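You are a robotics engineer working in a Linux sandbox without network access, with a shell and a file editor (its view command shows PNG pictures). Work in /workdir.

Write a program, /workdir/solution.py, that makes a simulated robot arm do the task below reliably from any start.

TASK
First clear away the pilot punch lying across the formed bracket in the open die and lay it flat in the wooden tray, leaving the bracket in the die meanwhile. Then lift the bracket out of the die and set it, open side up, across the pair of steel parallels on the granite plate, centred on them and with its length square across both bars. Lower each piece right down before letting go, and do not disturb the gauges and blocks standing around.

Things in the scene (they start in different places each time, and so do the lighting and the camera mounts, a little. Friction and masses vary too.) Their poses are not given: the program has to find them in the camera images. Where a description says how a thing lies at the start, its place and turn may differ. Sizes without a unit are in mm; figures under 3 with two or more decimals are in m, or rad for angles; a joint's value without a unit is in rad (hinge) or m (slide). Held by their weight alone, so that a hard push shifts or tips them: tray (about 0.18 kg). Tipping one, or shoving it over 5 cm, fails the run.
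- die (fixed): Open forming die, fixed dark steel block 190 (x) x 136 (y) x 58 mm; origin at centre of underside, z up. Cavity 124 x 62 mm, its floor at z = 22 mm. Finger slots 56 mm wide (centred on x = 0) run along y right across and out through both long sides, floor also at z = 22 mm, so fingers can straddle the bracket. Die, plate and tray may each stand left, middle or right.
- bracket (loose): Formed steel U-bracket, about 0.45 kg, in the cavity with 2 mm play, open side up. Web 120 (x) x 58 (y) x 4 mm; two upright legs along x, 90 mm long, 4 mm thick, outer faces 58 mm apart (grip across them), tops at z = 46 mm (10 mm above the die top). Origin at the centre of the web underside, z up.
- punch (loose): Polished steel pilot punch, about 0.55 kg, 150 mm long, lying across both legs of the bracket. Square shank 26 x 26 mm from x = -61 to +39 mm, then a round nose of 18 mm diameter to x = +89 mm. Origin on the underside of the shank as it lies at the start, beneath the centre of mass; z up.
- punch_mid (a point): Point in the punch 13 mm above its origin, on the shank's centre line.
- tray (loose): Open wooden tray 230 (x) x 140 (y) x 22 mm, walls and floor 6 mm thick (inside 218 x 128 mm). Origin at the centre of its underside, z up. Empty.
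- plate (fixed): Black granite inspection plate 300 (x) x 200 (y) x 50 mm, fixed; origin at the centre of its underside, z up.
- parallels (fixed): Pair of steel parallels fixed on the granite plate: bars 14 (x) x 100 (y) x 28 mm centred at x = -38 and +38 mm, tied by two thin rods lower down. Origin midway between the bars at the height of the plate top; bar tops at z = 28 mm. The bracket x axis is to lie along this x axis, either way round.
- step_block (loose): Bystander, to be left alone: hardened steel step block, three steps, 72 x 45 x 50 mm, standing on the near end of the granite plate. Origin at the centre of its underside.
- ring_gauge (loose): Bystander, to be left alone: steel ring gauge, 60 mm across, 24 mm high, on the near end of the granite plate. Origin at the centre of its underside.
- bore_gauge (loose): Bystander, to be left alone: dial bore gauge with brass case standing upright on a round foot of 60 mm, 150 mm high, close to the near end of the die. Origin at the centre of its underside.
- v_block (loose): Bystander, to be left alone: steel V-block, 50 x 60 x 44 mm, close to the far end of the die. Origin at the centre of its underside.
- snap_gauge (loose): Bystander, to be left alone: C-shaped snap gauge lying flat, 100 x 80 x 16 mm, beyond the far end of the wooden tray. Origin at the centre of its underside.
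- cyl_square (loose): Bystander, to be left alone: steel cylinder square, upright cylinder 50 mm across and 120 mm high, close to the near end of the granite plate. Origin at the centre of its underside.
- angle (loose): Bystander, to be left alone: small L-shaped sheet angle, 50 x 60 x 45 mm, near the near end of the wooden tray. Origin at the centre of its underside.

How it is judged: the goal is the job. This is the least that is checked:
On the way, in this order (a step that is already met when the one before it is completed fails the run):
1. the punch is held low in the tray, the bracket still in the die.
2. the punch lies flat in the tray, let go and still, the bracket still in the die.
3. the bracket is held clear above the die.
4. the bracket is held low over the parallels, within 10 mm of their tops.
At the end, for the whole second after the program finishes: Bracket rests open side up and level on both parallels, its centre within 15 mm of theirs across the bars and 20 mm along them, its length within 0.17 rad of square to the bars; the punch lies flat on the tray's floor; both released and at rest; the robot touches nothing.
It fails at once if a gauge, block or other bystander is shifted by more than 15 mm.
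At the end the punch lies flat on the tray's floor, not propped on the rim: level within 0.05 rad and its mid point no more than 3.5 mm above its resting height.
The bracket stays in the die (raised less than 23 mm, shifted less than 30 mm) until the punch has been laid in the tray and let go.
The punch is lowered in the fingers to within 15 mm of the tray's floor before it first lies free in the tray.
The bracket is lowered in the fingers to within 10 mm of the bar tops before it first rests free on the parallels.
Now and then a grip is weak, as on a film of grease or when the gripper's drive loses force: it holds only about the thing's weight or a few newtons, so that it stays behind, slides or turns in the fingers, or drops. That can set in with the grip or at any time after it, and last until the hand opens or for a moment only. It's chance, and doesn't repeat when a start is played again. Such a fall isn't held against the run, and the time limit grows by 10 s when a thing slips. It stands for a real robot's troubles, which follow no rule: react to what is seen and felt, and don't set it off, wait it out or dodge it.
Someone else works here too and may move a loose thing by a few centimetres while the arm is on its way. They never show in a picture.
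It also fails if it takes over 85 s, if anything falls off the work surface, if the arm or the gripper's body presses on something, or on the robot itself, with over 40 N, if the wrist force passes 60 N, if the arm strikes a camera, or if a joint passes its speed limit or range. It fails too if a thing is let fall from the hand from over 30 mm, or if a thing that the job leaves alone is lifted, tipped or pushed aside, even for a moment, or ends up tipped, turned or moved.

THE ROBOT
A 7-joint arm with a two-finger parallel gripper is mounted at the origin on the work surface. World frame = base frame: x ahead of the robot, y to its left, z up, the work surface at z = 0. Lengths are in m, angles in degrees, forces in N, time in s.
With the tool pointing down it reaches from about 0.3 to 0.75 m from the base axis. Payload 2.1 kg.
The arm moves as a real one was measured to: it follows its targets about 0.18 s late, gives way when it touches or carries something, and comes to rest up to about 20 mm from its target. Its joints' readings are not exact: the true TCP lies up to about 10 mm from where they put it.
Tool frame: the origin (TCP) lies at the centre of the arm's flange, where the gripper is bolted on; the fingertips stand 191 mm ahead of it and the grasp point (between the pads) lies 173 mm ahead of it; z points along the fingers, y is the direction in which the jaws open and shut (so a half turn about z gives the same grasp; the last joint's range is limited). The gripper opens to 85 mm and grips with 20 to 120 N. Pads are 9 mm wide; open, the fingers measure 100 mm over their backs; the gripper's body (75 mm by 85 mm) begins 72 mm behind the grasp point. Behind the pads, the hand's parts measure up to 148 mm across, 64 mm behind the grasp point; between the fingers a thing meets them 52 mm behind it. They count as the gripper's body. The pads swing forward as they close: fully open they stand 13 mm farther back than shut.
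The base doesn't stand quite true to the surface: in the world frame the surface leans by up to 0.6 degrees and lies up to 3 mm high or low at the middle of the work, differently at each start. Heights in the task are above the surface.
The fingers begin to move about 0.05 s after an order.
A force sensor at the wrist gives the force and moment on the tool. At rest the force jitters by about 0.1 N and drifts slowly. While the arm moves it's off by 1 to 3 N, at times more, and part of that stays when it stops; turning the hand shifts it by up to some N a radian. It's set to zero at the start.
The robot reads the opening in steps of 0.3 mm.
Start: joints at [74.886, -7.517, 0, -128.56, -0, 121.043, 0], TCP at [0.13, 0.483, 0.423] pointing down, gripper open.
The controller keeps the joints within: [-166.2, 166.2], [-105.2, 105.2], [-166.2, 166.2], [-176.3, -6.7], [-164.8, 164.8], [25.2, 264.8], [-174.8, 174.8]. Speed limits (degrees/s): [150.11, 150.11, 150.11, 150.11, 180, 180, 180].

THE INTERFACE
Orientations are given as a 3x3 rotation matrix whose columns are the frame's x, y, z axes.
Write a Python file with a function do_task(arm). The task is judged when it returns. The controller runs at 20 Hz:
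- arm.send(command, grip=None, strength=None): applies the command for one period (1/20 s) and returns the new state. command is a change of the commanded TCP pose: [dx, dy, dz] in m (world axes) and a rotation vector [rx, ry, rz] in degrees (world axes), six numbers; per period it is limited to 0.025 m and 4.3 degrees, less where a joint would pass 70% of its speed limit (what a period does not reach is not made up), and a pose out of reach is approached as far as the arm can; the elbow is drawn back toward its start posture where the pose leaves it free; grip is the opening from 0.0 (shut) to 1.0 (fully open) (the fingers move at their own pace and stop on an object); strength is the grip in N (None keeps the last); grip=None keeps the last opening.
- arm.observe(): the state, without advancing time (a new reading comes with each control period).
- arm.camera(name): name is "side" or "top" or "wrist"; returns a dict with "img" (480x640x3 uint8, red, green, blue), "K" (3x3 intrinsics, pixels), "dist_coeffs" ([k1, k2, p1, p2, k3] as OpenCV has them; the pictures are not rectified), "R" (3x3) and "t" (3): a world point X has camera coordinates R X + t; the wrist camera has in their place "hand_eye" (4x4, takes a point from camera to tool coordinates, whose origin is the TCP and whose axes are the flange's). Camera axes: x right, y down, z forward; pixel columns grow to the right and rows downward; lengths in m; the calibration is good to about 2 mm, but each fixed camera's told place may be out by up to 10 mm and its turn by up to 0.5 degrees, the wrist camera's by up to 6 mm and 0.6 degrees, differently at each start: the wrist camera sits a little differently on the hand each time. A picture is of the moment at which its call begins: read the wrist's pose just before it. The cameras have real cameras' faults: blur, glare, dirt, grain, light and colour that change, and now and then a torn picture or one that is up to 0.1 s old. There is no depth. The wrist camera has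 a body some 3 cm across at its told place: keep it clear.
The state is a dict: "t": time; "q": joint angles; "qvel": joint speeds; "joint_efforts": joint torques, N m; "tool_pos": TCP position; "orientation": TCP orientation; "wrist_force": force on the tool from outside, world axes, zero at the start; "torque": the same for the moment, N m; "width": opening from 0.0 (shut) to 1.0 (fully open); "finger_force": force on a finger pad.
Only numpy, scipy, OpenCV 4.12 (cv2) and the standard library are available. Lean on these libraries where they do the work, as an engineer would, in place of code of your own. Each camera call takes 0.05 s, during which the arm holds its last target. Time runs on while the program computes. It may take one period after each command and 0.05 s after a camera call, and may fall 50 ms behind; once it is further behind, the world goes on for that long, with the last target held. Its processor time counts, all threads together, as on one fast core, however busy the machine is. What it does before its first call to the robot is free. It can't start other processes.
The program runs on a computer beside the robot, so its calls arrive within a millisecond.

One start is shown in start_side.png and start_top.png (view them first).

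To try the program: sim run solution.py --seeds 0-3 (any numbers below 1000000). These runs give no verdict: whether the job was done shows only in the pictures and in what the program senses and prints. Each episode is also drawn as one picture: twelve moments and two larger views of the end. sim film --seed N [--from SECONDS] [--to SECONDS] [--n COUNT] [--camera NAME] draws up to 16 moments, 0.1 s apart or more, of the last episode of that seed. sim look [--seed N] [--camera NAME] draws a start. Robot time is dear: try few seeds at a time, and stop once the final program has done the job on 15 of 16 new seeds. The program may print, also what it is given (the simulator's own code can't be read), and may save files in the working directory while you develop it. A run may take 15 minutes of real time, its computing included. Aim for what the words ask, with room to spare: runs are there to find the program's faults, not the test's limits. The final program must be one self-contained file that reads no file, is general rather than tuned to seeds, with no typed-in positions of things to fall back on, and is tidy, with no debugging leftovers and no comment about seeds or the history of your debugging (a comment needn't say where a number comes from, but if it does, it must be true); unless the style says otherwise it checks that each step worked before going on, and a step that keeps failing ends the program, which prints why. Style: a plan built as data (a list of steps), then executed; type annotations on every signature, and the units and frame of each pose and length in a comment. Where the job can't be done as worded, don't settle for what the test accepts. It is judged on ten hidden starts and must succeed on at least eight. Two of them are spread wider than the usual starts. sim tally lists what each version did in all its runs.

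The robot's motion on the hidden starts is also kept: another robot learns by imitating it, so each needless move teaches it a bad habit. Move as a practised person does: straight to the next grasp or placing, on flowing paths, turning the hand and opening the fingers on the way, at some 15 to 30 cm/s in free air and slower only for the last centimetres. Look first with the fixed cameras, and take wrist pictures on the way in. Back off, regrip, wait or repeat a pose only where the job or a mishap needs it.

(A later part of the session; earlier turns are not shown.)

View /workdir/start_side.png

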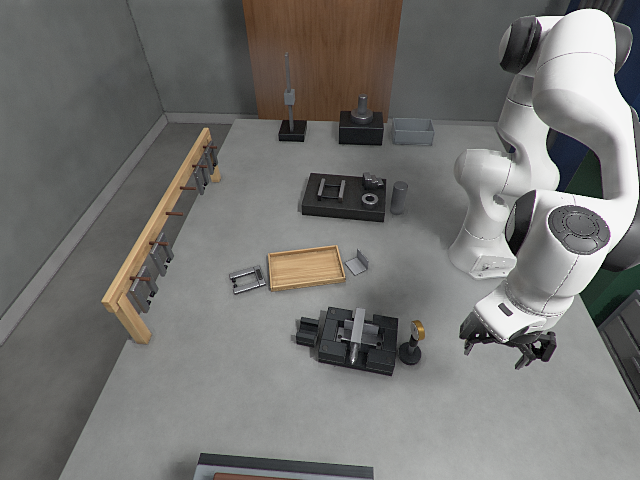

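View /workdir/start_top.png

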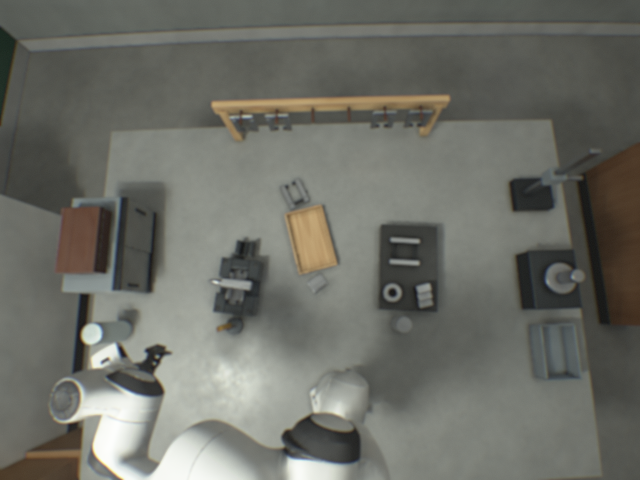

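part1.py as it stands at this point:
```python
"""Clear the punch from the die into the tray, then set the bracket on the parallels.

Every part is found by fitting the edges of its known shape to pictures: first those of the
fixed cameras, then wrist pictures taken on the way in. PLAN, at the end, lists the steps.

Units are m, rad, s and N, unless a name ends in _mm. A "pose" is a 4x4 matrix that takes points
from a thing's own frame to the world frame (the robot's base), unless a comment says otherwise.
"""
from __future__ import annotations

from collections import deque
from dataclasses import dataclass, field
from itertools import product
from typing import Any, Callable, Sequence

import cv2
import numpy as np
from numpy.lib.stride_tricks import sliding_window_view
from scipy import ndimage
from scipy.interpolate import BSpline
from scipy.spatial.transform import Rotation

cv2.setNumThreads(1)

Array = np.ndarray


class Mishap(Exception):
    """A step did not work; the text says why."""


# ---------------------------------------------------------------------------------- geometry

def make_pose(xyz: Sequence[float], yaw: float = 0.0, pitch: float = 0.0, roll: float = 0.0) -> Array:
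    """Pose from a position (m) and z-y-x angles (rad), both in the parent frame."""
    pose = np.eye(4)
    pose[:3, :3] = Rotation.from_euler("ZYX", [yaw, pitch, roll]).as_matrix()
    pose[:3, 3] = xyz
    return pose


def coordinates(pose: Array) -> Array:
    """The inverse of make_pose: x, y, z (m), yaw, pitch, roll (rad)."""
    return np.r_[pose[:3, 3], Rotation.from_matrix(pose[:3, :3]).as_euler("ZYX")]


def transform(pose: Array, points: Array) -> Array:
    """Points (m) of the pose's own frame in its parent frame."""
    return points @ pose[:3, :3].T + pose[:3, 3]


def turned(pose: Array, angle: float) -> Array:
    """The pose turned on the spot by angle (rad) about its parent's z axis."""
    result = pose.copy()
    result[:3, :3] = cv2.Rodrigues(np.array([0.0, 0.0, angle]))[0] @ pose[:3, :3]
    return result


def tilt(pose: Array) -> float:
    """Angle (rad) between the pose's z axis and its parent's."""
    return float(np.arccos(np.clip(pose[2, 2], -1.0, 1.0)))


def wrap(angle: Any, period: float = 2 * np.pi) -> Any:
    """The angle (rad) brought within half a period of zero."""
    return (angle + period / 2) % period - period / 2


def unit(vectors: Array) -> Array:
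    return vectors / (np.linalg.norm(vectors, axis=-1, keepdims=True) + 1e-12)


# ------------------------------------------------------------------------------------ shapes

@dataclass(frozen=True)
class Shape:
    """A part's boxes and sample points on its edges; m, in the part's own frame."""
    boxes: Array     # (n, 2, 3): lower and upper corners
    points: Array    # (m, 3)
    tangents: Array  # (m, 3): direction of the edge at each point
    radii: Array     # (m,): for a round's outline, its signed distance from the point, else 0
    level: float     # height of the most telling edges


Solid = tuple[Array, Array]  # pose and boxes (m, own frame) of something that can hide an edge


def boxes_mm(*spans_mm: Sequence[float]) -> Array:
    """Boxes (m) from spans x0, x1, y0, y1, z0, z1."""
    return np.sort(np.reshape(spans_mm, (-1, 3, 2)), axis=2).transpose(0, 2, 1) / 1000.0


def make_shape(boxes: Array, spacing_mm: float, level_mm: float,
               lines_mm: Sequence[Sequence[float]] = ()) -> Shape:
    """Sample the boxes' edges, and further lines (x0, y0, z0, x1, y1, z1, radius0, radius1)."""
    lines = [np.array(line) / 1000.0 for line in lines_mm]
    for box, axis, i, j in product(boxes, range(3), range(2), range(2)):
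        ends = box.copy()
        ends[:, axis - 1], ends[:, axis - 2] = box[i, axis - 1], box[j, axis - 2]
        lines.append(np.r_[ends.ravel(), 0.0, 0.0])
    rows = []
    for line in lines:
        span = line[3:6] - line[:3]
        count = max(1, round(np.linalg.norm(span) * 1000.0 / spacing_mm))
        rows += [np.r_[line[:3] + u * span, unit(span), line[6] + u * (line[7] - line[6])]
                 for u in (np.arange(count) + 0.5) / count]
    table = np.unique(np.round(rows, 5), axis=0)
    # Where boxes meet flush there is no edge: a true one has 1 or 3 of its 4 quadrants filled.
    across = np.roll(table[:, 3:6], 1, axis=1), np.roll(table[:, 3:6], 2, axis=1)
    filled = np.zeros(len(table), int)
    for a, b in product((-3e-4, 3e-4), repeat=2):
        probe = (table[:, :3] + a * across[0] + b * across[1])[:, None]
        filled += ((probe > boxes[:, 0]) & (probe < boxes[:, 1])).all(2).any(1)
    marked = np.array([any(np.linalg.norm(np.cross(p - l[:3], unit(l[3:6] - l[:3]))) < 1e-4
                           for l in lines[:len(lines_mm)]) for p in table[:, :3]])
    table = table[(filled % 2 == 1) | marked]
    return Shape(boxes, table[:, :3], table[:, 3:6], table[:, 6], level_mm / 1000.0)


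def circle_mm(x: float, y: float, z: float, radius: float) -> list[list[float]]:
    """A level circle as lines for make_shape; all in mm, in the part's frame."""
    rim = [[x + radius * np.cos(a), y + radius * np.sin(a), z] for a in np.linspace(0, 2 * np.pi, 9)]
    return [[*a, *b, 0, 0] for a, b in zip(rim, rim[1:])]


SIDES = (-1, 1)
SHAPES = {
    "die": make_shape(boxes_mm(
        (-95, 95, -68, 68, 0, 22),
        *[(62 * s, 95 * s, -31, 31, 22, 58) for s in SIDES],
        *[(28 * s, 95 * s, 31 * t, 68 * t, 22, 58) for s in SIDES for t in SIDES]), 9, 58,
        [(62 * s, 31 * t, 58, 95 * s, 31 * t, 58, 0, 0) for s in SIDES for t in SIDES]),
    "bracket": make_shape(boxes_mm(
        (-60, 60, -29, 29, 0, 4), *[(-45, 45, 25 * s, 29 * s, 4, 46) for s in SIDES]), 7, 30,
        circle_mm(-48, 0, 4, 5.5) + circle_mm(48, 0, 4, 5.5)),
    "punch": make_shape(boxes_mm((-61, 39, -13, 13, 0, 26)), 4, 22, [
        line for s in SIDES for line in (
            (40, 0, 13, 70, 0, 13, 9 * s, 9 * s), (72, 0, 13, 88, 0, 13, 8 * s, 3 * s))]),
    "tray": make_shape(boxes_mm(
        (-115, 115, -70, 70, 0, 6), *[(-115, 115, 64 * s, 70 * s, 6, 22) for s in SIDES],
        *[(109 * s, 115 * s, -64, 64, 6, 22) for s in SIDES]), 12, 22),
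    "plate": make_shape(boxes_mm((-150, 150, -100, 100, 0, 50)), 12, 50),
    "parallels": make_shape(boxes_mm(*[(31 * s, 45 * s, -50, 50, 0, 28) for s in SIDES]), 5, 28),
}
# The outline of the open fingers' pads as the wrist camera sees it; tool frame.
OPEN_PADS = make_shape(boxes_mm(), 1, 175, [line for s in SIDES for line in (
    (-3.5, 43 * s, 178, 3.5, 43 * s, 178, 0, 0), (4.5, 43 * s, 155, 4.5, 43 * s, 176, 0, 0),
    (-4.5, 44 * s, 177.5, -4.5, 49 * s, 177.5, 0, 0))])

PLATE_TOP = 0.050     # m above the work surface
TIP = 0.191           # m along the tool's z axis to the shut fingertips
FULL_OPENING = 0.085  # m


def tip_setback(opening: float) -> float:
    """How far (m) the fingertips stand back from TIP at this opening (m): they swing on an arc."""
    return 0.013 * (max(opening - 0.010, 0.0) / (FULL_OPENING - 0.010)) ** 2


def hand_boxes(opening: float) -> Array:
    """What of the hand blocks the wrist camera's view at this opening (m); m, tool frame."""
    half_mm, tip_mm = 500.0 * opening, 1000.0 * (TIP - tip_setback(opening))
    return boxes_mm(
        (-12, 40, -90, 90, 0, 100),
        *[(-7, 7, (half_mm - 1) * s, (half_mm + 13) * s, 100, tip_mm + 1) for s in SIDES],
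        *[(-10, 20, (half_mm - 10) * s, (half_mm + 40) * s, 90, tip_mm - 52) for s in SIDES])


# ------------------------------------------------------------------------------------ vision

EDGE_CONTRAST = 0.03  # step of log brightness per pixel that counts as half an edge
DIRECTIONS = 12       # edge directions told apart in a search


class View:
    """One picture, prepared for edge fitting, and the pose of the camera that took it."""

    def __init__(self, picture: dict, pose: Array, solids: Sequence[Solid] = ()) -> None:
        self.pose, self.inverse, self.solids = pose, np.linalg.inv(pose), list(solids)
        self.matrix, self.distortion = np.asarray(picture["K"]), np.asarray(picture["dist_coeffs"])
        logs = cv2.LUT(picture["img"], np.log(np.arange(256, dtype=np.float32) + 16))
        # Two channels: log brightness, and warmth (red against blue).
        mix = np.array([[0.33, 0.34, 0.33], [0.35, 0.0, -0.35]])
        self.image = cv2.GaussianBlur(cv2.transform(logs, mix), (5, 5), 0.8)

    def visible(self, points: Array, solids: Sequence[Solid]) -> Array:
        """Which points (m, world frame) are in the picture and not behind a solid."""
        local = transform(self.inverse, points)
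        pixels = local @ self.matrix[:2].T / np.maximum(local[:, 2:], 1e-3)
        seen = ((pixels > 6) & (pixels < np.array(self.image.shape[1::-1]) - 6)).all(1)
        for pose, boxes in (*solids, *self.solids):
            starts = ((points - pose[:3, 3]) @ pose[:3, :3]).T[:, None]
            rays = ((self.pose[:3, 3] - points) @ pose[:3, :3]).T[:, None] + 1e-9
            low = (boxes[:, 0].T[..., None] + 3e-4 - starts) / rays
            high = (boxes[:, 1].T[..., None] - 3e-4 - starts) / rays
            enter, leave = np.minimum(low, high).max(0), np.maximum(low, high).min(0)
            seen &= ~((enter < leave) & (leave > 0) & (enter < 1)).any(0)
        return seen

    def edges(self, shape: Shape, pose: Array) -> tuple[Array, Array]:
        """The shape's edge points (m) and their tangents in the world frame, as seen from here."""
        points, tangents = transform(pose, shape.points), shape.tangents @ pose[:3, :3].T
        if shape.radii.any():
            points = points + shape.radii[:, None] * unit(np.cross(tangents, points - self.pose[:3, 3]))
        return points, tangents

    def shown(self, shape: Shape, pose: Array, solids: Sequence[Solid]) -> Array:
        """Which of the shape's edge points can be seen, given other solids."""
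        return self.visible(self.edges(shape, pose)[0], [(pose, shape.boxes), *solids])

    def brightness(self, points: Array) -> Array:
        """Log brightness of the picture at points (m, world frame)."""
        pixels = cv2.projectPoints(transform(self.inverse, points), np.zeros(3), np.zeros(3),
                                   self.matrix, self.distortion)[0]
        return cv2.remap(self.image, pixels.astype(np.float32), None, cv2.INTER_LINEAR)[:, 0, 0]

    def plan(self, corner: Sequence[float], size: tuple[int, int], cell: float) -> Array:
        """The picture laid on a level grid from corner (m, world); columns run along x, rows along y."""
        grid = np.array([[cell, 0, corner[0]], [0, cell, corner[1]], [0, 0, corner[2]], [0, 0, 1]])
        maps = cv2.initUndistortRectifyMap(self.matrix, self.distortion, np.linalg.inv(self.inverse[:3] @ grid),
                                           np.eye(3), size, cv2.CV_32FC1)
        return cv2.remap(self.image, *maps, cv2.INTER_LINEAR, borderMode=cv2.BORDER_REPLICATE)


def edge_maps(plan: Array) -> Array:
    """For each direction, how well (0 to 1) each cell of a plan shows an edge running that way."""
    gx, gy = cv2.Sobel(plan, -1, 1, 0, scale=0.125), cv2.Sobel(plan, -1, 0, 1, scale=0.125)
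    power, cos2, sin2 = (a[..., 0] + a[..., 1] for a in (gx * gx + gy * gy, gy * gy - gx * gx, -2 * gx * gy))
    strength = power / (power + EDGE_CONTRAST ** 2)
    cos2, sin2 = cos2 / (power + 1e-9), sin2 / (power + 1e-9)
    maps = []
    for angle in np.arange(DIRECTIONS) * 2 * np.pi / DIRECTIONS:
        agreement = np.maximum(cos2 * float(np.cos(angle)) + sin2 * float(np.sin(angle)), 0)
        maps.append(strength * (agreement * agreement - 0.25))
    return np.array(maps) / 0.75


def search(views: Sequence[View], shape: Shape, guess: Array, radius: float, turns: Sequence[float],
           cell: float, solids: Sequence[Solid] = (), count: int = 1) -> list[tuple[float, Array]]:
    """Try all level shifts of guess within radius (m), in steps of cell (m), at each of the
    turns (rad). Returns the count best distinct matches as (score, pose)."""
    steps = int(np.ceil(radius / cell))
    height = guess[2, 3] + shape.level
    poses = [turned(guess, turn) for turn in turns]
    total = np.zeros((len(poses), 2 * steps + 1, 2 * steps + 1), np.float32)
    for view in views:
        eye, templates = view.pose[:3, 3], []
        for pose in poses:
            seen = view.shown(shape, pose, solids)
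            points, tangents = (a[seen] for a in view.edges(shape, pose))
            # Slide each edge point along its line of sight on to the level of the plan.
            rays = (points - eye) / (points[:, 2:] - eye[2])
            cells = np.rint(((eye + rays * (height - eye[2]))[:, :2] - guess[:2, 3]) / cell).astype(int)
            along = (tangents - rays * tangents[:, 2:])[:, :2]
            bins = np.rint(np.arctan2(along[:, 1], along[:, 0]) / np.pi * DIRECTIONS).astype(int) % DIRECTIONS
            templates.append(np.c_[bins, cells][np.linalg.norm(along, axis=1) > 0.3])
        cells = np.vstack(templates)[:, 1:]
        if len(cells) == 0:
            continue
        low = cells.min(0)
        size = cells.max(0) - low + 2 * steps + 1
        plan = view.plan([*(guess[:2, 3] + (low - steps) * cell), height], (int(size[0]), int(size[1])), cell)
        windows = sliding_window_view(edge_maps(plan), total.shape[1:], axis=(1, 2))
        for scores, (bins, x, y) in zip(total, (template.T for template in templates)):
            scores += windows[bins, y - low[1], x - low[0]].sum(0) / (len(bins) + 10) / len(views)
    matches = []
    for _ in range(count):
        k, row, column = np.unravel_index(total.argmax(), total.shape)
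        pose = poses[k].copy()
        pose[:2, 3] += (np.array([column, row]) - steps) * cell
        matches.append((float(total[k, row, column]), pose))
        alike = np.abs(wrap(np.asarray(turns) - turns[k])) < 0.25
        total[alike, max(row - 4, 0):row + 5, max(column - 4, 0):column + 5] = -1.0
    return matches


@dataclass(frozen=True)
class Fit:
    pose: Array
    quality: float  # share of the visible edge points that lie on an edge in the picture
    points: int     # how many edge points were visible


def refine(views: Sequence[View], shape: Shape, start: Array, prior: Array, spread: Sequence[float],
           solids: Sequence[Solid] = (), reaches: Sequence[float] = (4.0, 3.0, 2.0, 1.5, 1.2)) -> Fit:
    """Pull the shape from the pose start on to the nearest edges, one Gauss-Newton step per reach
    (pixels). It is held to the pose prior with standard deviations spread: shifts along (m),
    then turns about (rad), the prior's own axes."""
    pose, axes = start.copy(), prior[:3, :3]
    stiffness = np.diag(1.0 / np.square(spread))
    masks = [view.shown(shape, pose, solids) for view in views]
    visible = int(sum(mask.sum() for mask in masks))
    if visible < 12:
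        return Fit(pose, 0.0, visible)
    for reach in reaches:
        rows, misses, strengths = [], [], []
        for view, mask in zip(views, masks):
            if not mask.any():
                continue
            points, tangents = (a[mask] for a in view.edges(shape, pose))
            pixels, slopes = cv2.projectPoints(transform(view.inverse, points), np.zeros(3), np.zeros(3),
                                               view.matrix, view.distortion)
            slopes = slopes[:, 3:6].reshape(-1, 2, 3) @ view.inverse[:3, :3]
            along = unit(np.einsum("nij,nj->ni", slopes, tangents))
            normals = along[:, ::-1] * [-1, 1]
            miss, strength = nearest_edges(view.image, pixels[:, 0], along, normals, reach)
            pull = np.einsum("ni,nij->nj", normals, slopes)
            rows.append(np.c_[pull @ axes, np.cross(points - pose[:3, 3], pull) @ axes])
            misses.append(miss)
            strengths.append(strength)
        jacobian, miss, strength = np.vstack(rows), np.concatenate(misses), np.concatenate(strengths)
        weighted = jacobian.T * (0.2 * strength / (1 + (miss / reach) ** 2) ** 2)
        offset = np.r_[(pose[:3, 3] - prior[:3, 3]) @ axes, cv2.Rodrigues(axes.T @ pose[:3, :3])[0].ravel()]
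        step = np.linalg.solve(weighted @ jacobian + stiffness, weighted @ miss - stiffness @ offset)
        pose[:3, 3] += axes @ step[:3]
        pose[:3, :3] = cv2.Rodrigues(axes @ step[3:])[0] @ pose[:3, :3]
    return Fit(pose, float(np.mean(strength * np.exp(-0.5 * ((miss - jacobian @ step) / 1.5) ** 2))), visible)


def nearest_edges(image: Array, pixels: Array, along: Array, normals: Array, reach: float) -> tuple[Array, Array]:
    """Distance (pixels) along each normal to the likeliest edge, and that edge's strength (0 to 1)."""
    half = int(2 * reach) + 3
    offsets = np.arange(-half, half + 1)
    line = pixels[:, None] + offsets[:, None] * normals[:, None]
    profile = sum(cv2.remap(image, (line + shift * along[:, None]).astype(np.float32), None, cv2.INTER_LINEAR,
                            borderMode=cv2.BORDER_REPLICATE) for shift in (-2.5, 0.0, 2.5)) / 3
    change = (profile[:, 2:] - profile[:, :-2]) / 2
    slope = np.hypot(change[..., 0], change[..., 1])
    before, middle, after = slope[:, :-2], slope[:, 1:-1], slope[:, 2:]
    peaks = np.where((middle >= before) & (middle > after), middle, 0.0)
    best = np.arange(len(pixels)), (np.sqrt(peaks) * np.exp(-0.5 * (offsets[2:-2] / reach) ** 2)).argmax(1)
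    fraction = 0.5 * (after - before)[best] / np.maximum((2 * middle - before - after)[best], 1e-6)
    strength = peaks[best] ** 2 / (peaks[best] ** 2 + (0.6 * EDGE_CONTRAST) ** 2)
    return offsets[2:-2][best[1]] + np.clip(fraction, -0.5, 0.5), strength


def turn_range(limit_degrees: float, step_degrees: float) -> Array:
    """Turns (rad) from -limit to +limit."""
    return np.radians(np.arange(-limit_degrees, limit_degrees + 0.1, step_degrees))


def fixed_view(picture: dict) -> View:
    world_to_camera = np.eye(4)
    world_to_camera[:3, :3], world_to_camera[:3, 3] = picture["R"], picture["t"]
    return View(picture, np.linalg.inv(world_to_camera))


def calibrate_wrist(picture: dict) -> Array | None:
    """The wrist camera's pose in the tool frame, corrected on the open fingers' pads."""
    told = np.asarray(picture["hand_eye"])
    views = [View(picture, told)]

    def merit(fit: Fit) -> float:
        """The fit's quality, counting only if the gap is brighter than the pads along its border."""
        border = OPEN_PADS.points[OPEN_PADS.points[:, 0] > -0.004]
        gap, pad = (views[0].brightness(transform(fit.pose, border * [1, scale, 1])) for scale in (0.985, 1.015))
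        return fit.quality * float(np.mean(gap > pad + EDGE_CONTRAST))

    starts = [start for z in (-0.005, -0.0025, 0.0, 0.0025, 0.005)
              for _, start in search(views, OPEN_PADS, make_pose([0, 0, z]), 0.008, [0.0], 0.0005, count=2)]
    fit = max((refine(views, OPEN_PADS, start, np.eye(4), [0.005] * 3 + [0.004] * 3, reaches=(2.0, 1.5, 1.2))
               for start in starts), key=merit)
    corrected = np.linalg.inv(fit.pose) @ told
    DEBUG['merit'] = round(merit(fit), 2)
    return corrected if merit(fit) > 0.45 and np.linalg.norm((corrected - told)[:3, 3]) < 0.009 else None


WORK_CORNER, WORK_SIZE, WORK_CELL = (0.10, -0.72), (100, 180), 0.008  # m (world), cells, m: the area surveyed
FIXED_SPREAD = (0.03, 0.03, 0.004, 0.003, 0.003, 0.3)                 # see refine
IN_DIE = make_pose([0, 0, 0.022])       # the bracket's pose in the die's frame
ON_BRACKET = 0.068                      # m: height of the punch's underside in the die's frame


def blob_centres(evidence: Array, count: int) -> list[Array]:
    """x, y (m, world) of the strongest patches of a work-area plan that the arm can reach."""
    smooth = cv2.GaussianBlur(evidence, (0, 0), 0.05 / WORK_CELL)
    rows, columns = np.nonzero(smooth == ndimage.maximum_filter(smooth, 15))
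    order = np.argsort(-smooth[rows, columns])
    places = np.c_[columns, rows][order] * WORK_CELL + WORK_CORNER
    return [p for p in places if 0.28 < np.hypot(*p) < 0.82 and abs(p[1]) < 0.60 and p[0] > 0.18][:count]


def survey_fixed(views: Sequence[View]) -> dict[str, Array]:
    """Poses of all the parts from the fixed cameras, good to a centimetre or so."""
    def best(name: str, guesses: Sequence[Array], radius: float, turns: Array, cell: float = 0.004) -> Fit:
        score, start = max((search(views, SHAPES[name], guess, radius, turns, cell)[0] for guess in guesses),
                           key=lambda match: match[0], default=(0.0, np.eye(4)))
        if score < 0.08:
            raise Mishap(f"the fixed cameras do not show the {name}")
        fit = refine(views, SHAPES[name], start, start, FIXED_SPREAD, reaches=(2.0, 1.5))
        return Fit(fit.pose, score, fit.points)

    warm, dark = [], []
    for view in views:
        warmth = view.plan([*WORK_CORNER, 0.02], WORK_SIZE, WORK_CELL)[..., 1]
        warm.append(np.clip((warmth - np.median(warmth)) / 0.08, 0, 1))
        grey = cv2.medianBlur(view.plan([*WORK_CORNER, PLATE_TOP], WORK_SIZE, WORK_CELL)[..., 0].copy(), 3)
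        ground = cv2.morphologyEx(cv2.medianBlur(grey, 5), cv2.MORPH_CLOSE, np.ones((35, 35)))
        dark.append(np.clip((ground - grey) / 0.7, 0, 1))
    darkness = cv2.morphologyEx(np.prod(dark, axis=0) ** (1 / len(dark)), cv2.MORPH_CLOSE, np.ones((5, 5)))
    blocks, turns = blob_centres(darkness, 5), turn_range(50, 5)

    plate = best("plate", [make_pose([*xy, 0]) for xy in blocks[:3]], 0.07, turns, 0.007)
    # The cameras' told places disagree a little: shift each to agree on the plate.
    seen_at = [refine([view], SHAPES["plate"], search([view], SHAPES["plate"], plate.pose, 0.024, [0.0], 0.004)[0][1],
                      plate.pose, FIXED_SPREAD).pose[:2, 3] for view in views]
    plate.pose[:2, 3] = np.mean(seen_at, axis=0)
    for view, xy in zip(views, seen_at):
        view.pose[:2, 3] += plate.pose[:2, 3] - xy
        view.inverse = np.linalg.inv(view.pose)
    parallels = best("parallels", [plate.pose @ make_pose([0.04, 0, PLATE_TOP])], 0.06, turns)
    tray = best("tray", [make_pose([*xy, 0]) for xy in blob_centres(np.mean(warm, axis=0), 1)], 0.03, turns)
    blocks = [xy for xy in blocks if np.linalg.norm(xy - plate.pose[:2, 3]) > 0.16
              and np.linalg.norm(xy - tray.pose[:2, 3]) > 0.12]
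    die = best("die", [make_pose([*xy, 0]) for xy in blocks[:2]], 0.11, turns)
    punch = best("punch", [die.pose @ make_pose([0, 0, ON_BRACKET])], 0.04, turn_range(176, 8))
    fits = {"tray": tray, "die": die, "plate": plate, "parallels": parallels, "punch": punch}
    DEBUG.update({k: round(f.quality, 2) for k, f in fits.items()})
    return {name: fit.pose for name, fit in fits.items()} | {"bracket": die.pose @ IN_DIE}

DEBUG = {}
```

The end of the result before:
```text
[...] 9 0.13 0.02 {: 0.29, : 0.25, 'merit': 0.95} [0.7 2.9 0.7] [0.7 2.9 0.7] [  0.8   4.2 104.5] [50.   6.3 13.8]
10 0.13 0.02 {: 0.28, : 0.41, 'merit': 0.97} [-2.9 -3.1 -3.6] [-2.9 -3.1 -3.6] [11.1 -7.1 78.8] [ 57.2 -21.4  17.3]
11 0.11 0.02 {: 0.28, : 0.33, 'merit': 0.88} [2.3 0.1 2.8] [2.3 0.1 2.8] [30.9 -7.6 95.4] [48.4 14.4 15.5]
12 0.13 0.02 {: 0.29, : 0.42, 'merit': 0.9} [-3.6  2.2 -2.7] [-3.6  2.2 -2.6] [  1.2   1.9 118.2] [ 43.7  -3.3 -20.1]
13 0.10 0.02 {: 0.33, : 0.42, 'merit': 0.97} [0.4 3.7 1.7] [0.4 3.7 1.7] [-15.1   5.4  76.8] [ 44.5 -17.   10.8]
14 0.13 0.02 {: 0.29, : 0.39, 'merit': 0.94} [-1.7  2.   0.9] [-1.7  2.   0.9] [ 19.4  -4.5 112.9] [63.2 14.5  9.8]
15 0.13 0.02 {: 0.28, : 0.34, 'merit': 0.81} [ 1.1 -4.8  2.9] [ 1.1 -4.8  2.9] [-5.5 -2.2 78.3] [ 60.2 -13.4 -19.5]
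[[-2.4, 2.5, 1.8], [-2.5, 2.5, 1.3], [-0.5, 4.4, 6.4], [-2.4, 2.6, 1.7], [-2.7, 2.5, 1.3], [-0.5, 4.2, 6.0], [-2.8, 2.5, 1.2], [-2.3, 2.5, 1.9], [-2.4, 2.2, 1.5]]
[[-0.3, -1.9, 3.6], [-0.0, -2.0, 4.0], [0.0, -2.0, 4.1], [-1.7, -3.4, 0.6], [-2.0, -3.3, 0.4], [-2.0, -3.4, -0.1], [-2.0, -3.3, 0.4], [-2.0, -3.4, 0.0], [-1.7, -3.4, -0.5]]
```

```bash
cd /workdir; sed -i 's/merit(fit) > 0.45/merit(fit) > 0.65/; /DEBUG/d; s/^from scipy.interpolate import BSpline/from scipy.interpolate import BSpline\nfrom scipy.optimize import linprog/' part1.py
cat > part2.py <<'E'

# ------------------------------------------------------------------------------------- scene

@dataclass(frozen=True)
class Piece:
    """How a loose piece is handled; m, in its own frame. The jaws close along its y axis."""
    width: float        # across the gripped faces
    opening: float      # of the fingers on the way down and after letting go
    tip_height: float   # of the fingertips above its underside when gripped
    underside: Array    # (n, 3) points that can bear on a support


def grid_mm(xs_mm: Sequence[float], ys_mm: Sequence[float], z_mm: float) -> Array:
    return np.array(list(product(xs_mm, ys_mm, [z_mm]))) / 1000.0


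PIECES = {
    "punch": Piece(0.026, 0.056, 0.004, np.vstack([grid_mm(range(-57, 40, 3), (-8, 8), 0),
                                                   grid_mm(range(42, 82, 3), (0,), 4)])),
    "bracket": Piece(0.058, 0.085, 0.007, grid_mm(range(-54, 55, 6), range(-24, 25, 6), 0)),
}
STATION_HEIGHTS = {"die": 0.0, "tray": 0.0, "plate": 0.0, "parallels": PLATE_TOP}  # m above the work surface
STATION_SPREAD = (0.02, 0.02, 0.005, 0.012, 0.012, 0.2)  # see refine
LYING_SPREAD = (0.02, 0.02, 0.0005, 0.005, 0.005, 0.2)
FALLEN_SPREAD = (0.02, 0.02, 0.0015, 0.03, 0.03, 0.2)
CORNERS = grid_mm((-50, 50), (-25, 25), 0)               # m: points by which two poses are compared


def gap(first: Array, second: Array) -> float:
    """How far apart (m) two poses put a part's corners."""
    return float(np.linalg.norm(transform(first, CORNERS) - transform(second, CORNERS), axis=1).max())


def medoid(poses: Sequence[Array]) -> Array:
    """The pose nearest to all the others, the latest on a tie; a stale or torn picture is outvoted."""
    return min(reversed(poses), key=lambda a: round(sum(gap(a, b) for b in poses), 6))


class Scene:
    """Where the parts are believed to be (poses in the world frame)."""

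    def __init__(self, poses: dict[str, Array]) -> None:
        self.poses = poses
        self.sightings: dict[str, deque] = {name: deque(maxlen=3) for name in poses}
        self.held: str | None = None
        self.fallen: set[str] = set()

    def solids(self, name: str) -> list[Solid]:
        """The other parts lying near the named one."""
        return [(pose, SHAPES[other].boxes) for other, pose in self.poses.items()
                if other not in (name, self.held) and np.linalg.norm((pose - self.poses[name])[:2, 3]) < 0.25]

    def nearest_station(self, pose: Array) -> str:
        return min(("die", "tray", "parallels"), key=lambda n: np.linalg.norm((self.poses[n] - pose)[:2, 3]))

    def in_die(self, pose: Array) -> bool:
        """Whether a bracket at this pose sits in the die's cavity."""
        x, y, z, yaw, _, _ = coordinates(np.linalg.inv(self.poses["die"] @ IN_DIE) @ pose)
        return np.hypot(x, y) < 0.008 and abs(z) < 0.015 and abs(wrap(yaw, np.pi)) < 0.12

    def resting(self, name: str, pose: Array) -> Array:
        """The pose with the height and tilt that the part takes up when left at that place."""
        x, y, _, yaw, _, _ = coordinates(pose)
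        if name in STATION_HEIGHTS:
            return make_pose([x, y, STATION_HEIGHTS[name]], yaw)
        underside = PIECES[name].underside
        points = transform(make_pose([x, y, 0], yaw), underside)
        station = self.nearest_station(pose)
        floor = np.full(len(points), self.poses[station][2, 3] - STATION_HEIGHTS[station])
        for other, support in self.poses.items():
            if other not in (name, self.held):
                boxes = SHAPES[other].boxes
                local = ((points - support[:3, 3])[:, :2] @ support[:2, :2])[:, None]
                over = ((local > boxes[:, 0, :2]) & (local < boxes[:, 1, :2])).all(2)
                floor = np.maximum(floor, np.where(over, boxes[:, 1, 2] + support[2, 3], -1.0).max(1))
        # The centre of mass sinks as low as the supports let it.
        sideways = 0.0 if name == "punch" else 0.7
        z, slope_x, slope_y = linprog([1, 0, 0], -np.c_[np.ones(len(points)), underside[:, :2]],
                                      underside[:, 2] - floor,
                                      bounds=[(None, None), (-0.9, 0.9), (-sideways, sideways)]).x
        return make_pose([x, y, z], yaw, -np.arctan(slope_x), np.arctan(slope_y))

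    def steady(self, name: str) -> bool:
        """Whether the latest sighting agrees with an earlier one."""
        *earlier, latest = self.sightings[name] or [None]
        return any(gap(latest, pose) < 0.008 for pose in earlier)

    def track(self, name: str, view: View) -> None:
        """Update a part's pose from a wrist picture, if enough of it shows."""
        shape, guess, solids = SHAPES[name], self.poses[name], self.solids(name)
        steady = self.steady(name)
        if view.shown(shape, guess, solids).mean() < (0.25 if steady else 0.36):
            return
        turns = turn_range(6 if steady else 18, 3)
        if name == "punch" and not steady:
            turns = np.r_[turns, turns + np.pi]
        score, start = search([view], shape, guess, 0.055, turns, 0.002, solids)[0]
        spread = STATION_SPREAD if name in STATION_HEIGHTS else FALLEN_SPREAD if name in self.fallen else LYING_SPREAD
        fit = refine([view], shape, start, self.resting(name, start), spread, solids)
        TRACE("track", name, score, fit)
        if score < 0.22 or fit.quality < 0.45:
            self.sightings[name].clear()
            return
        self.sightings[name].append(fit.pose)
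        seated = name == "die" and self.in_die(self.poses["bracket"])
        self.poses[name] = medoid(self.sightings[name])
        if seated:
            self.poses["bracket"] = self.poses["die"] @ IN_DIE

    def find_fallen(self, name: str, view: View, near: Array, radius: float) -> Fit | None:
        """Look for a piece that has left the fingers within radius (m) of near (x, y in m, world)."""
        shape, fits = SHAPES[name], []
        starts = [self.poses["die"] @ IN_DIE] if name == "bracket" else []
        turns = np.radians(np.arange(0, 360 if name == "punch" else 180, 5))
        for height in (0.005, 0.035, 0.068):
            guess = make_pose([*near, height])
            starts += [pose for _, pose in search([view], shape, guess, radius, turns, 0.0025, count=4)]
        for start in starts:
            pose = refine([view], shape, start, start, (0.02, 0.02, 0.02, 0.05, 0.1, 0.2)).pose
            for _ in range(2):
                seated = name == "bracket" and self.in_die(pose)
                rest = self.poses["die"] @ IN_DIE if seated else self.resting(name, pose)
                # Keep it on the same line of sight while it takes up its resting height.
                ray = pose[:3, 3] - view.pose[:3, 3]
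                rest[:2, 3] = (view.pose[:3, 3] + ray * (rest[2, 3] - view.pose[2, 3]) / ray[2])[:2]
                fit = refine([view], shape, rest, rest, FALLEN_SPREAD)
                pose = fit.pose
            if fit.points > 0.3 * len(shape.points):
                fits.append(fit)
        fit = max(fits, key=lambda f: f.quality, default=None)
        TRACE("fallen", name, fits)
        return fit if fit and fit.quality > 0.55 else None


# ------------------------------------------------------------------------------------ motion

PERIOD = 0.05          # s
LAG = 0.18             # s by which the arm follows its targets
SPEED = 0.27           # m/s in free air
TURN_SPEED = 1.1       # rad/s
ACCELERATION = 0.6     # m/s^2
TOUCH_SPEED = 0.025    # m/s
CRUISE_HEIGHT = 0.180  # m, world: fingertips and load pass over the tallest gauge
INNER_REACH = 0.37     # m from the base axis: paths bend round this circle
WRIST_RANGE = 2.7      # rad: how far the hand's yaw may differ from the arm's bearing
GRIP_FORCE = 80.0      # N
# The hand's own frame lies between the shut fingertips; its z axis points up when they point down.
HAND_IN_TOOL = make_pose([0, 0, TIP], roll=np.pi)


class Hand:
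    """Makes the hand follow targets: x, y, z (m), yaw, pitch, roll (rad) of its frame in the world."""

    def __init__(self, arm: Any) -> None:
        self.arm = arm
        self.state = arm.observe()
        self.commanded = self.tool             # pose of the TCP as commanded so far
        self.target = coordinates(self.pose)
        self.history = deque([(self.state["t"], self.target)], maxlen=12)
        self.trim = np.zeros(6)                # learned offset that cancels sag and friction
        self.forces = deque([np.zeros(3)], maxlen=14)
        self.opening_wanted = FULL_OPENING     # m
        self.camera_in_tool = np.eye(4)

    @property
    def tool(self) -> Array:
        pose = np.eye(4)
        pose[:3, :3], pose[:3, 3] = self.state["orientation"], self.state["tool_pos"]
        return pose

    @property
    def pose(self) -> Array:
        return self.tool @ HAND_IN_TOOL

    @property
    def opening(self) -> float:
        """Between the pads, m."""
        return self.state["width"] * FULL_OPENING

    @property
    def time(self) -> float:
        return self.state["t"]

    def error(self, target: Array) -> Array:
        """The target less the measured coordinates (m, rad)."""
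        difference = target - coordinates(self.pose)
        return np.r_[difference[:3], wrap(difference[3:])]

    def push(self) -> Array:
        """The force (N, world) that has come on the hand within the last half second."""
        return self.forces[-1] - np.median(list(self.forces)[:8], axis=0)

    def step(self, target: Array, learn: bool = True) -> None:
        """One control period toward target. With learn, lasting errors are trimmed out."""
        if learn:
            times, targets = zip(*self.history)
            due = np.array([np.interp(self.time - LAG, times, column) for column in np.transpose(targets)])
            limit = np.repeat([0.005, 0.02], 3)
            self.trim += 2.5 * PERIOD * np.clip(self.error(due), -limit, limit)
            self.trim = np.clip(self.trim, -5 * limit, 5 * limit)
        aim = target + self.trim
        tool = make_pose(aim[:3], *aim[3:]) @ np.linalg.inv(HAND_IN_TOOL)
        shift = (tool - self.commanded)[:3, 3]
        turn = Rotation.from_matrix(tool[:3, :3] @ self.commanded[:3, :3].T).as_rotvec()
        # Stay inside the controller's limits, so that it carries out all of each command.
        x, y = self.commanded[:2, 3]
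        swing = (x * shift[1] - y * shift[0]) / (x * x + y * y)
        scale = 1 / max(1.0, np.linalg.norm(shift) / 0.021, np.linalg.norm(turn) / 0.073, abs(swing - turn[2]) / 0.095)
        self.commanded[:3, 3] += scale * shift
        self.commanded[:3, :3] = Rotation.from_rotvec(scale * turn).as_matrix() @ self.commanded[:3, :3]
        self.state = self.arm.send([*(scale * shift), *np.degrees(scale * turn)],
                                   grip=self.opening_wanted / FULL_OPENING, strength=GRIP_FORCE)
        self.target = target
        self.history.append((self.time, target))
        self.forces.append(np.asarray(self.state["wrist_force"]))

    def hold(self, until: Callable[[], bool], timeout: float, learn: bool = False) -> bool:
        """Keep the target until a condition is met; False if timeout (s) passes first."""
        deadline = self.time + timeout
        while not until():
            if self.time >= deadline:
                return False
            self.step(self.target, learn)
        return True

    def look(self, load: Sequence[Solid] = ()) -> View:
        """A wrist picture; load is what the hand holds, with poses in the hand's frame."""
        self.state = self.arm.observe()
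        solids = [(self.tool, hand_boxes(self.opening)), *((self.pose @ pose, boxes) for pose, boxes in load)]
        view = View(self.arm.camera("wrist"), self.tool @ self.camera_in_tool, solids)
        return view


def route(start: Array, goal: Array, cruise: float) -> Array:
    """Hand coordinates (m, rad; world) along a rounded path: up from start, across at the
    height cruise (m), and straight down to goal."""
    distance = np.linalg.norm((goal - start)[:2])
    bend = min(0.5, 0.2 / max(distance, 1e-6))
    leave, arrive = max(cruise, start[2]), max(cruise, goal[2])
    progress = np.array([0, 0, 0, bend, 1 - bend, 1, 1, 1])
    knots = start + progress[:, None] * (goal - start)
    knots[:, 2] = [start[2], start[2] + 0.1 * (leave - start[2]), leave, leave + bend * (arrive - leave),
                   arrive + bend * (leave - arrive), arrive, goal[2] + 0.1 * (arrive - goal[2]), goal[2]]
    knots[3:5, :2] *= np.maximum(1.0, INNER_REACH / np.linalg.norm(knots[3:5, :2], axis=1, keepdims=True))
    return BSpline([0, 0, *range(7), 6, 6], knots, 2)(np.linspace(0, 6, 181))


def travel(hand: Hand, goal: Callable[[], Array], cruise: float, watch: Callable[[float], bool],
           ready: Callable[[], bool] = lambda: True, gate: float = 0.0, creep: float = 0.0) -> bool:
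    """Move along route() to goal(), which may change on the way.

    watch(remaining path, m) is called every period, and ends the move (True is returned) by
    returning True. The last gate (m) is entered only when ready(), and the last creep (m) is
    covered at TOUCH_SPEED."""
    start, aim = hand.target, goal()
    place, speed, waited, clock = 0.0, 0.0, 0.0, hand.arm.observe()["t"] - PERIOD
    while True:
        now = hand.arm.observe()["t"]
        dt, clock = min(now - clock, 2 * PERIOD), now
        wanted = goal()
        limit = np.repeat([0.12, 0.7], 3)
        aim = aim + dt * np.clip((wanted - aim) / 0.2, -limit, limit)
        path = route(start, aim, cruise)
        metric = np.repeat([1.0, SPEED / TURN_SPEED], 3)
        lengths = np.r_[0, np.cumsum(np.linalg.norm(np.diff(path, axis=0) * metric, axis=1) + 1e-9)]
        done = np.interp(place, np.arange(len(path)), lengths)
        left = lengths[-1] - done
        fast = max(left - creep, 0.0)
        allowed = min(SPEED, 0.05 + 3.0 * done, TOUCH_SPEED + 3.0 * fast, TOUCH_SPEED + np.sqrt(ACCELERATION * fast))
        if left > gate / 2 and not (ready() and np.linalg.norm((wanted - aim)[:2]) < 0.006):
            allowed = min(allowed, 4.0 * max(left - gate, 0.0))
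        speed = float(np.clip(allowed, speed - 2 * ACCELERATION * dt, speed + ACCELERATION * dt))
        waited = waited + dt if speed < 0.01 else 0.0
        if waited > 1.5:
            raise Mishap("the wrist camera does not show the goal clearly")
        place = np.interp(done + speed * dt, lengths, np.arange(len(path)))
        hand.step(np.array([np.interp(place, np.arange(len(path)), column) for column in path.T]))
        if watch(left):
            return True
        if left <= speed * dt:
            return False


def choose_yaw(yaw: float, place: Array, before: float, after: float) -> float:
    """The yaw (rad), give or take half turns, that the wrist can reach at place (x, y in m, world)
    and that needs least turning from the yaw before and on to the yaw after."""
    bearing = np.arctan2(place[1], place[0])
    options = [a for a in yaw + np.pi * np.arange(-2, 3) if abs(a - bearing) < WRIST_RANGE]
    return min(options, key=lambda a: abs(a - before) + 0.9 * abs(a - after))


def hand_goal(pose: Array, yaw_near: float) -> Array:
    """Hand coordinates for a pose, or its half turn, whichever is nearer to yaw_near (rad).
    A tilt small enough to be an error of measurement is dropped."""
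    if abs(wrap(coordinates(pose)[3] - yaw_near)) > np.pi / 2:
        pose = pose @ make_pose([0, 0, 0], np.pi)
    goal = coordinates(pose)
    goal[3] = yaw_near + wrap(goal[3] - yaw_near)
    goal[4:] = np.where(np.abs(goal[4:]) < 0.06, 0.0, np.clip(goal[4:], -0.55, 0.55))
    return goal


# ------------------------------------------------------------------------------------- steps

@dataclass(frozen=True)
class Seat:
    """Where a piece is to lie on a station; m and rad, in the station's frame."""
    position: tuple[float, float, float]  # of the piece's origin, its x axis along the station's
    play: tuple[float, float]             # how far off it may lie in x and y
    skew: float                           # how far it may be turned


SEATS = {"tray": Seat((0, 0, 0.006), (0.06, 0.05), 1.0), "parallels": Seat((0, 0, 0.028), (0.009, 0.013), 0.10)}
LOOK_INTERVAL = 0.2    # s between wrist pictures
LOOK_RANGE = 0.32      # m, level distance within which the wrist camera may see the goal
TOUCH_FORCE = 3.5      # N
BUMP_FORCE = 15.0      # N
HELD_SPREAD = (0.01, 0.0007, 0.005, 0.005, 0.15, 0.01)  # see refine; pads let a piece slide and pitch only


class Dropped(Mishap):
    """The piece is no longer between the fingers."""


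class Job:
    """The steps that PLAN is made of. Each checks its own result and raises Mishap if it failed."""

    def __init__(self, arm: Any) -> None:
        self.arm, self.hand = arm, Hand(arm)
        self.scene = Scene({})
        self.grasp = np.eye(4)                    # pose of the held piece in the hand's frame
        self.grasps: deque = deque(maxlen=3)      # the same, as seen in the latest pictures
        self.lost: dict[str, Array] = {}          # pieces to look for, and about where (x, y in m, world)
        self.next_look = 0.0                      # s

    def survey(self) -> None:
        """Find all parts with the fixed cameras, and calibrate the wrist camera on the fingers."""
        self.scene = Scene(survey_fixed([fixed_view(self.arm.camera(name)) for name in ("side", "top")]))
        for _ in range(2):
            picture = self.arm.camera("wrist")
            corrected = calibrate_wrist(picture)
            self.hand.camera_in_tool = np.asarray(picture["hand_eye"]) if corrected is None else corrected
            if corrected is not None:
                break

    def glance(self, names: Sequence[str]) -> None:
        """When a picture is due, track the named parts, and whatever is in the hand."""
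        hand, scene = self.hand, self.scene
        if hand.time < self.next_look or np.linalg.norm((scene.poses[names[-1]] - hand.pose)[:2, 3]) > LOOK_RANGE:
            return
        self.next_look = hand.time + LOOK_INTERVAL + PERIOD / 2
        view = hand.look()
        if scene.held:
            self.track_grasp(view)
            view.solids.append((hand.pose @ self.grasp, SHAPES[scene.held].boxes + [[-0.002], [0.002]]))
        for name in names:
            scene.track(name, view)

    def track_grasp(self, view: View) -> None:
        """Follow the held piece if it slides or turns between the pads."""
        shape, pose = SHAPES[self.scene.held], self.hand.pose
        expected = pose @ self.grasp
        fit = refine([view], shape, expected, expected, HELD_SPREAD)
        TRACE("held", self.scene.held, fit, np.linalg.inv(pose) @ fit.pose)

    def check_bump(self) -> None:
        if np.linalg.norm(self.hand.push()) > BUMP_FORCE:
            raise Mishap("the hand met something in its way")

    def check_grip(self) -> None:
        name, hand = self.scene.held, self.hand
        if hand.opening < PIECES[name].width - 0.006:
            self.scene.held, self.lost[name] = None, hand.pose[:2, 3]
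            raise Dropped(f"the {name} slipped from the fingers")

    def pick(self, name: str, bound_for: str) -> None:
        """Go to a piece and close the fingers on it."""
        hand, scene, piece = self.hand, self.scene, PIECES[name]
        if name in self.lost:
            self.recover(name)
        seated = name == "bracket" and scene.in_die(scene.poses[name])
        station = scene.nearest_station(scene.poses[name])
        watched = ["die"] if seated else [station, name]
        for part in watched:
            scene.sightings[part].clear()
        _, _, _, yaw, _, _ = coordinates(scene.poses[name])
        yaw = choose_yaw(yaw, scene.poses[name][:2, 3], hand.target[3], coordinates(scene.poses[bound_for])[3])
        offset = make_pose([0, 0, piece.tip_height - tip_setback(piece.width)])
        start_height = hand.target[2]

        def goal() -> Array:
            return hand_goal(scene.poses[name] @ offset, yaw)

        def watch(left: float) -> bool:
            if hand.pose[2, 3] > start_height + 0.03 or left < 0.15:
                hand.opening_wanted = piece.opening
            if left > 0.015:
                self.glance(watched)
            if left < 0.012 and hand.push()[2] > 2 * TOUCH_FORCE:
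                return True
            self.check_bump()
            return False

        if travel(hand, goal, self.cruise(goal()), watch, lambda: scene.steady(watched[-1]), gate=0.06):
            hand.step(hand.target - hand.error(hand.target) * [0, 0, 1, 0, 0, 0] + [0, 0, 0.002, 0, 0, 0], False)
        hand.hold(lambda: np.linalg.norm(hand.error(hand.target)[:3]) < 0.003, 0.6, learn=True)
        TRACE("close", name, hand.error(goal()))
        hand.opening_wanted = 0.0
        hand.hold(lambda: hand.state["finger_force"] > GRIP_FORCE / 4 or hand.opening < piece.width / 2, 0.8)
        if abs(hand.opening - piece.width) > 0.005:
            self.lost[name] = scene.poses[name][:2, 3]
            raise Mishap(f"the fingers did not close on the {name}'s faces")
        # The pads centre and square the piece; along them it stays where it lay.
        x, _, z, turn, pitch, _ = coordinates(np.linalg.inv(hand.pose) @ scene.poses[name])
        self.grasp = make_pose([x, 0, z], np.pi * round(turn / np.pi), pitch if abs(pitch) > 0.06 else 0.0)
        self.grasps.clear()
        scene.held = name

    def cruise(self, goal: Array) -> float:
        """Height (m, world) of the hand on its way to goal: a short hop needs less than a journey."""
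        target = self.hand.target
        hop = np.linalg.norm((goal - target)[:2]) < 0.03
        return max(goal[2] + 0.07, min(target[2], CRUISE_HEIGHT)) if hop else CRUISE_HEIGHT

    def place(self, name: str, station: str) -> None:
        """Carry the held piece to a station, lower it until it touches, and let go."""
        hand, scene, piece, seat = self.hand, self.scene, PIECES[name], SEATS[station]
        overtravel = 0.012  # m: the path ends this far below where the piece should touch
        scene.sightings[station].clear()
        yaw = coordinates(scene.poses[station])[3]
        yaw = choose_yaw(yaw, scene.poses[station][:2, 3], hand.target[3], yaw)

        def goal() -> Array:
            x, y, z = transform(scene.poses[station], np.array(seat.position))
            heading = yaw + wrap(coordinates(scene.poses[station])[3] - yaw, np.pi) + coordinates(self.grasp)[3]
            return hand_goal(make_pose([x, y, z - overtravel], heading) @ np.linalg.inv(self.grasp), yaw)

        def watch(left: float) -> bool:
            self.check_grip()
            if left < 0.045 and hand.push()[2] > TOUCH_FORCE:
                return True
            self.check_bump()
            if left > 0.04:
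                self.glance([station])
            return False

        touched = travel(hand, goal, self.cruise(goal()), watch, lambda: len(scene.sightings[station]) > 1,
                         gate=0.06, creep=overtravel + 0.003)
        if not (touched or hand.hold(lambda: hand.push()[2] > TOUCH_FORCE, 0.4)):
            raise Mishap(f"the {name} did not touch down on the {station}")
        TRACE("touch", name, hand.error(goal()) + [0, 0, overtravel, 0, 0, 0])
        hand.step(hand.target - hand.error(hand.target) * [0, 0, 0.7, 0, 0, 0], False)
        self.check_grip()
        scene.poses[name], scene.held = hand.pose @ self.grasp, None
        hand.opening_wanted = piece.opening
        hand.hold(lambda: hand.opening > piece.width + 0.014, 0.6)

    def confirm(self, name: str, station: str) -> None:
        """See that the piece just let go lies properly on its station."""
        scene, seat = self.scene, SEATS[station]
        for _ in range(2):
            fit = refine([self.hand.look()], SHAPES[name], scene.poses[name], scene.poses[name],
                         (0.005, 0.005, 0.002, 0.02, 0.05, 0.05))
            x, y, z, yaw, _, _ = coordinates(np.linalg.inv(scene.poses[station]) @ fit.pose)
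            off = np.abs(np.subtract([x, y, z], seat.position))
            TRACE("confirm", name, fit, np.array([x, y, z - seat.position[2], wrap(yaw, np.pi), tilt(fit.pose), 0]))
            if fit.quality > 0.4 and (off < [*seat.play, 0.012]).all() and abs(wrap(yaw, np.pi)) < seat.skew \
                    and tilt(fit.pose) < 0.09:
                scene.poses[name] = fit.pose
                return
        self.lost[name] = fit.pose[:2, 3]
        raise Mishap(f"the {name} does not lie properly on the {station}")

    def rise(self, height: float) -> None:
        """Lift the hand straight up by height (m)."""
        goal = self.hand.target + [0, 0, height, 0, 0, 0]
        travel(self.hand, lambda: goal, goal[2], lambda left: False)

    def withdraw(self) -> None:
        self.rise(0.08)

    def recover(self, name: str) -> None:
        """Find a piece that has got away."""
        hand, scene = self.hand, self.scene
        hand.opening_wanted = FULL_OPENING
        hand.hold(lambda: hand.opening > FULL_OPENING - 0.005, 0.8)
        fit = scene.find_fallen(name, hand.look(), self.lost[name], 0.12)
        if fit is None:
            raise Mishap(f"the {name} is not to be seen")
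        scene.poses[name] = fit.pose
        scene.fallen.add(name)
        del self.lost[name]


@dataclass(frozen=True)
class Step:
    action: Callable[..., None]  # a method of Job
    arguments: tuple[str, ...] = ()


PLAN = [
    Step(Job.survey),
    Step(Job.pick, ("punch", "tray")),
    Step(Job.place, ("punch", "tray")),
    Step(Job.confirm, ("punch", "tray")),
    Step(Job.pick, ("bracket", "parallels")),
    Step(Job.place, ("bracket", "parallels")),
    Step(Job.confirm, ("bracket", "parallels")),
    Step(Job.withdraw),
]
MAX_FAILURES = 4  # of any one step


def do_task(arm: Any) -> None:
    """Work through PLAN. After a mishap, go back to picking up the piece if it has got away."""
    job, failures, index = Job(arm), [0] * len(PLAN), 0
    while index < len(PLAN):
        step = PLAN[index]
        try:
            step.action(job, *step.arguments)
            index += 1
        except Mishap as mishap:
            failures[index] += 1
            print(f"{job.hand.time:.1f} s, {step.action.__name__}: {mishap}")
            if failures[index] == MAX_FAILURES:
                print(f"Stopped: {step.action.__name__} failed {MAX_FAILURES} times.")
                return
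            while job.lost and PLAN[index].action is not Job.pick:
                index -= 1
    print(f"Done in {job.hand.time:.1f} s.")
E
cat > devtail.py <<'E'

import pickle as _pk, time as _tm
_LOG=[];_ST=[];_PIC=[]
def TRACE(*a): _LOG.append((_ST[-1]['t'] if _ST else 0,len(_PIC)-1)+tuple(vars(x) if isinstance(x,Fit) else [vars(y) for y in x] if isinstance(x,list) else x for x in a))
_orig=do_task
class _W:
    def __init__(s,a): s.a=a; s.n=0; s.held=0
    def observe(s): return s.a.observe()
    def send(s,c,grip=None,strength=None):
        grip,strength=FAULT(s,grip,strength)
        r=s.a.send(c,grip=grip,strength=strength); _ST.append(dict(r,cmd=c,grip=grip)); return r
    def camera(s,n):
        st=s.a.observe(); p=s.a.camera(n); _PIC.append((n,st,p)); return p
def FAULT(s,g,f): return g,f
def do_task(arm):
    try: _orig(_W(arm))
    finally:
        fn='/workdir/runs/r%d.pkl'%int(_tm.time()*100%1e8)
        _pk.dump((_LOG,_ST,_PIC),open(fn,'wb')); print(fn)
E
cat > rep.py <<'E'
import pickle,sys,numpy as np
from part1 import coordinates
np.set_printoptions(precision=1,suppress=True,linewidth=170)
S=np.array([1e3,1e3,1e3,57.3,57.3,57.3])
def rep(fn,mode):
    L,ST,P=pickle.load(open(fn,'rb'))
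    ev=[]
    for t,ip,k,n,*a in L:
        if k=='track' and 't' in mode: ev.append((t,f"#{ip} {n} s{a[0]:.2f} q{a[1]['quality']:.2f} n{a[1]['points']} {coordinates(a[1]['pose'])*S}"))
        if k=='held' and 'h' in mode: ev.append((t,f"#{ip}    held q{a[0]['quality']:.2f} n{a[0]['points']} {coordinates(a[1])*S}"))
        if k in('close','touch','wait'): ev.append((t,f"{k} {n} {a[0]*S}"))
        if k=='confirm': ev.append((t,f"#{ip} confirm {n} q{a[0]['quality']:.2f} {a[1]*S}"))
        if k=='fallen': ev+=[(t,f"#{ip} fallen q{f['quality']:.2f} n{f['points']} {coordinates(f['pose'])*S}") for f in sorted(a[0],key=lambda f:-f['quality'])[:5]]
    if 's' in mode:
        pp=None
        for s in ST:
            p=s['tool_pos']+s['orientation'][:,2]*.191
            v=0 if pp is None else np.linalg.norm(p-pp[0])/(s['t']-pp[1]);pp=(p,s['t'])
            ev.append((s['t'],f"   st {p*1e3} v{v*100:.0f} F{s['wrist_force']} w{s['width']*85:.1f} f{s['finger_force']:.0f}"))
    lo,hi=(float(sys.argv[3]),float(sys.argv[4])) if len(sys.argv)>4 else (0,99)
    for t,e in sorted(ev,key=lambda e:e[0]):
        if lo<=t<=hi: print('%.2f'%t,e)
if __name__=='__main__': rep(sys.argv[1],sys.argv[2])
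E
mkdir -p runs; cat part1.py part2.py devtail.py > dev.py; sim run dev.py --seeds 0
```

```text
seed 0: ran (25.19 s, 0.39 s of it while the program computed)
  peaks (forces smoothed over 0.04 s; joint_speed as a share of its limit): {'wrist_N': 8.04, 'joint_speed': 0.25}
  printed:
    12.2 s, place: the bracket slipped from the fingers
    19.8 s, place: the wrist camera does not show the goal clearly
    21.8 s, place: the wrist camera does not show the goal clearly
    23.8 s, place: the wrist camera does not show the goal clearly
    Stopped: place failed 4 times.
    /workdir/runs/r21805761.pkl
seed 0 drawn, picture: /workdir/pics/film_19_0.png
1 run
```

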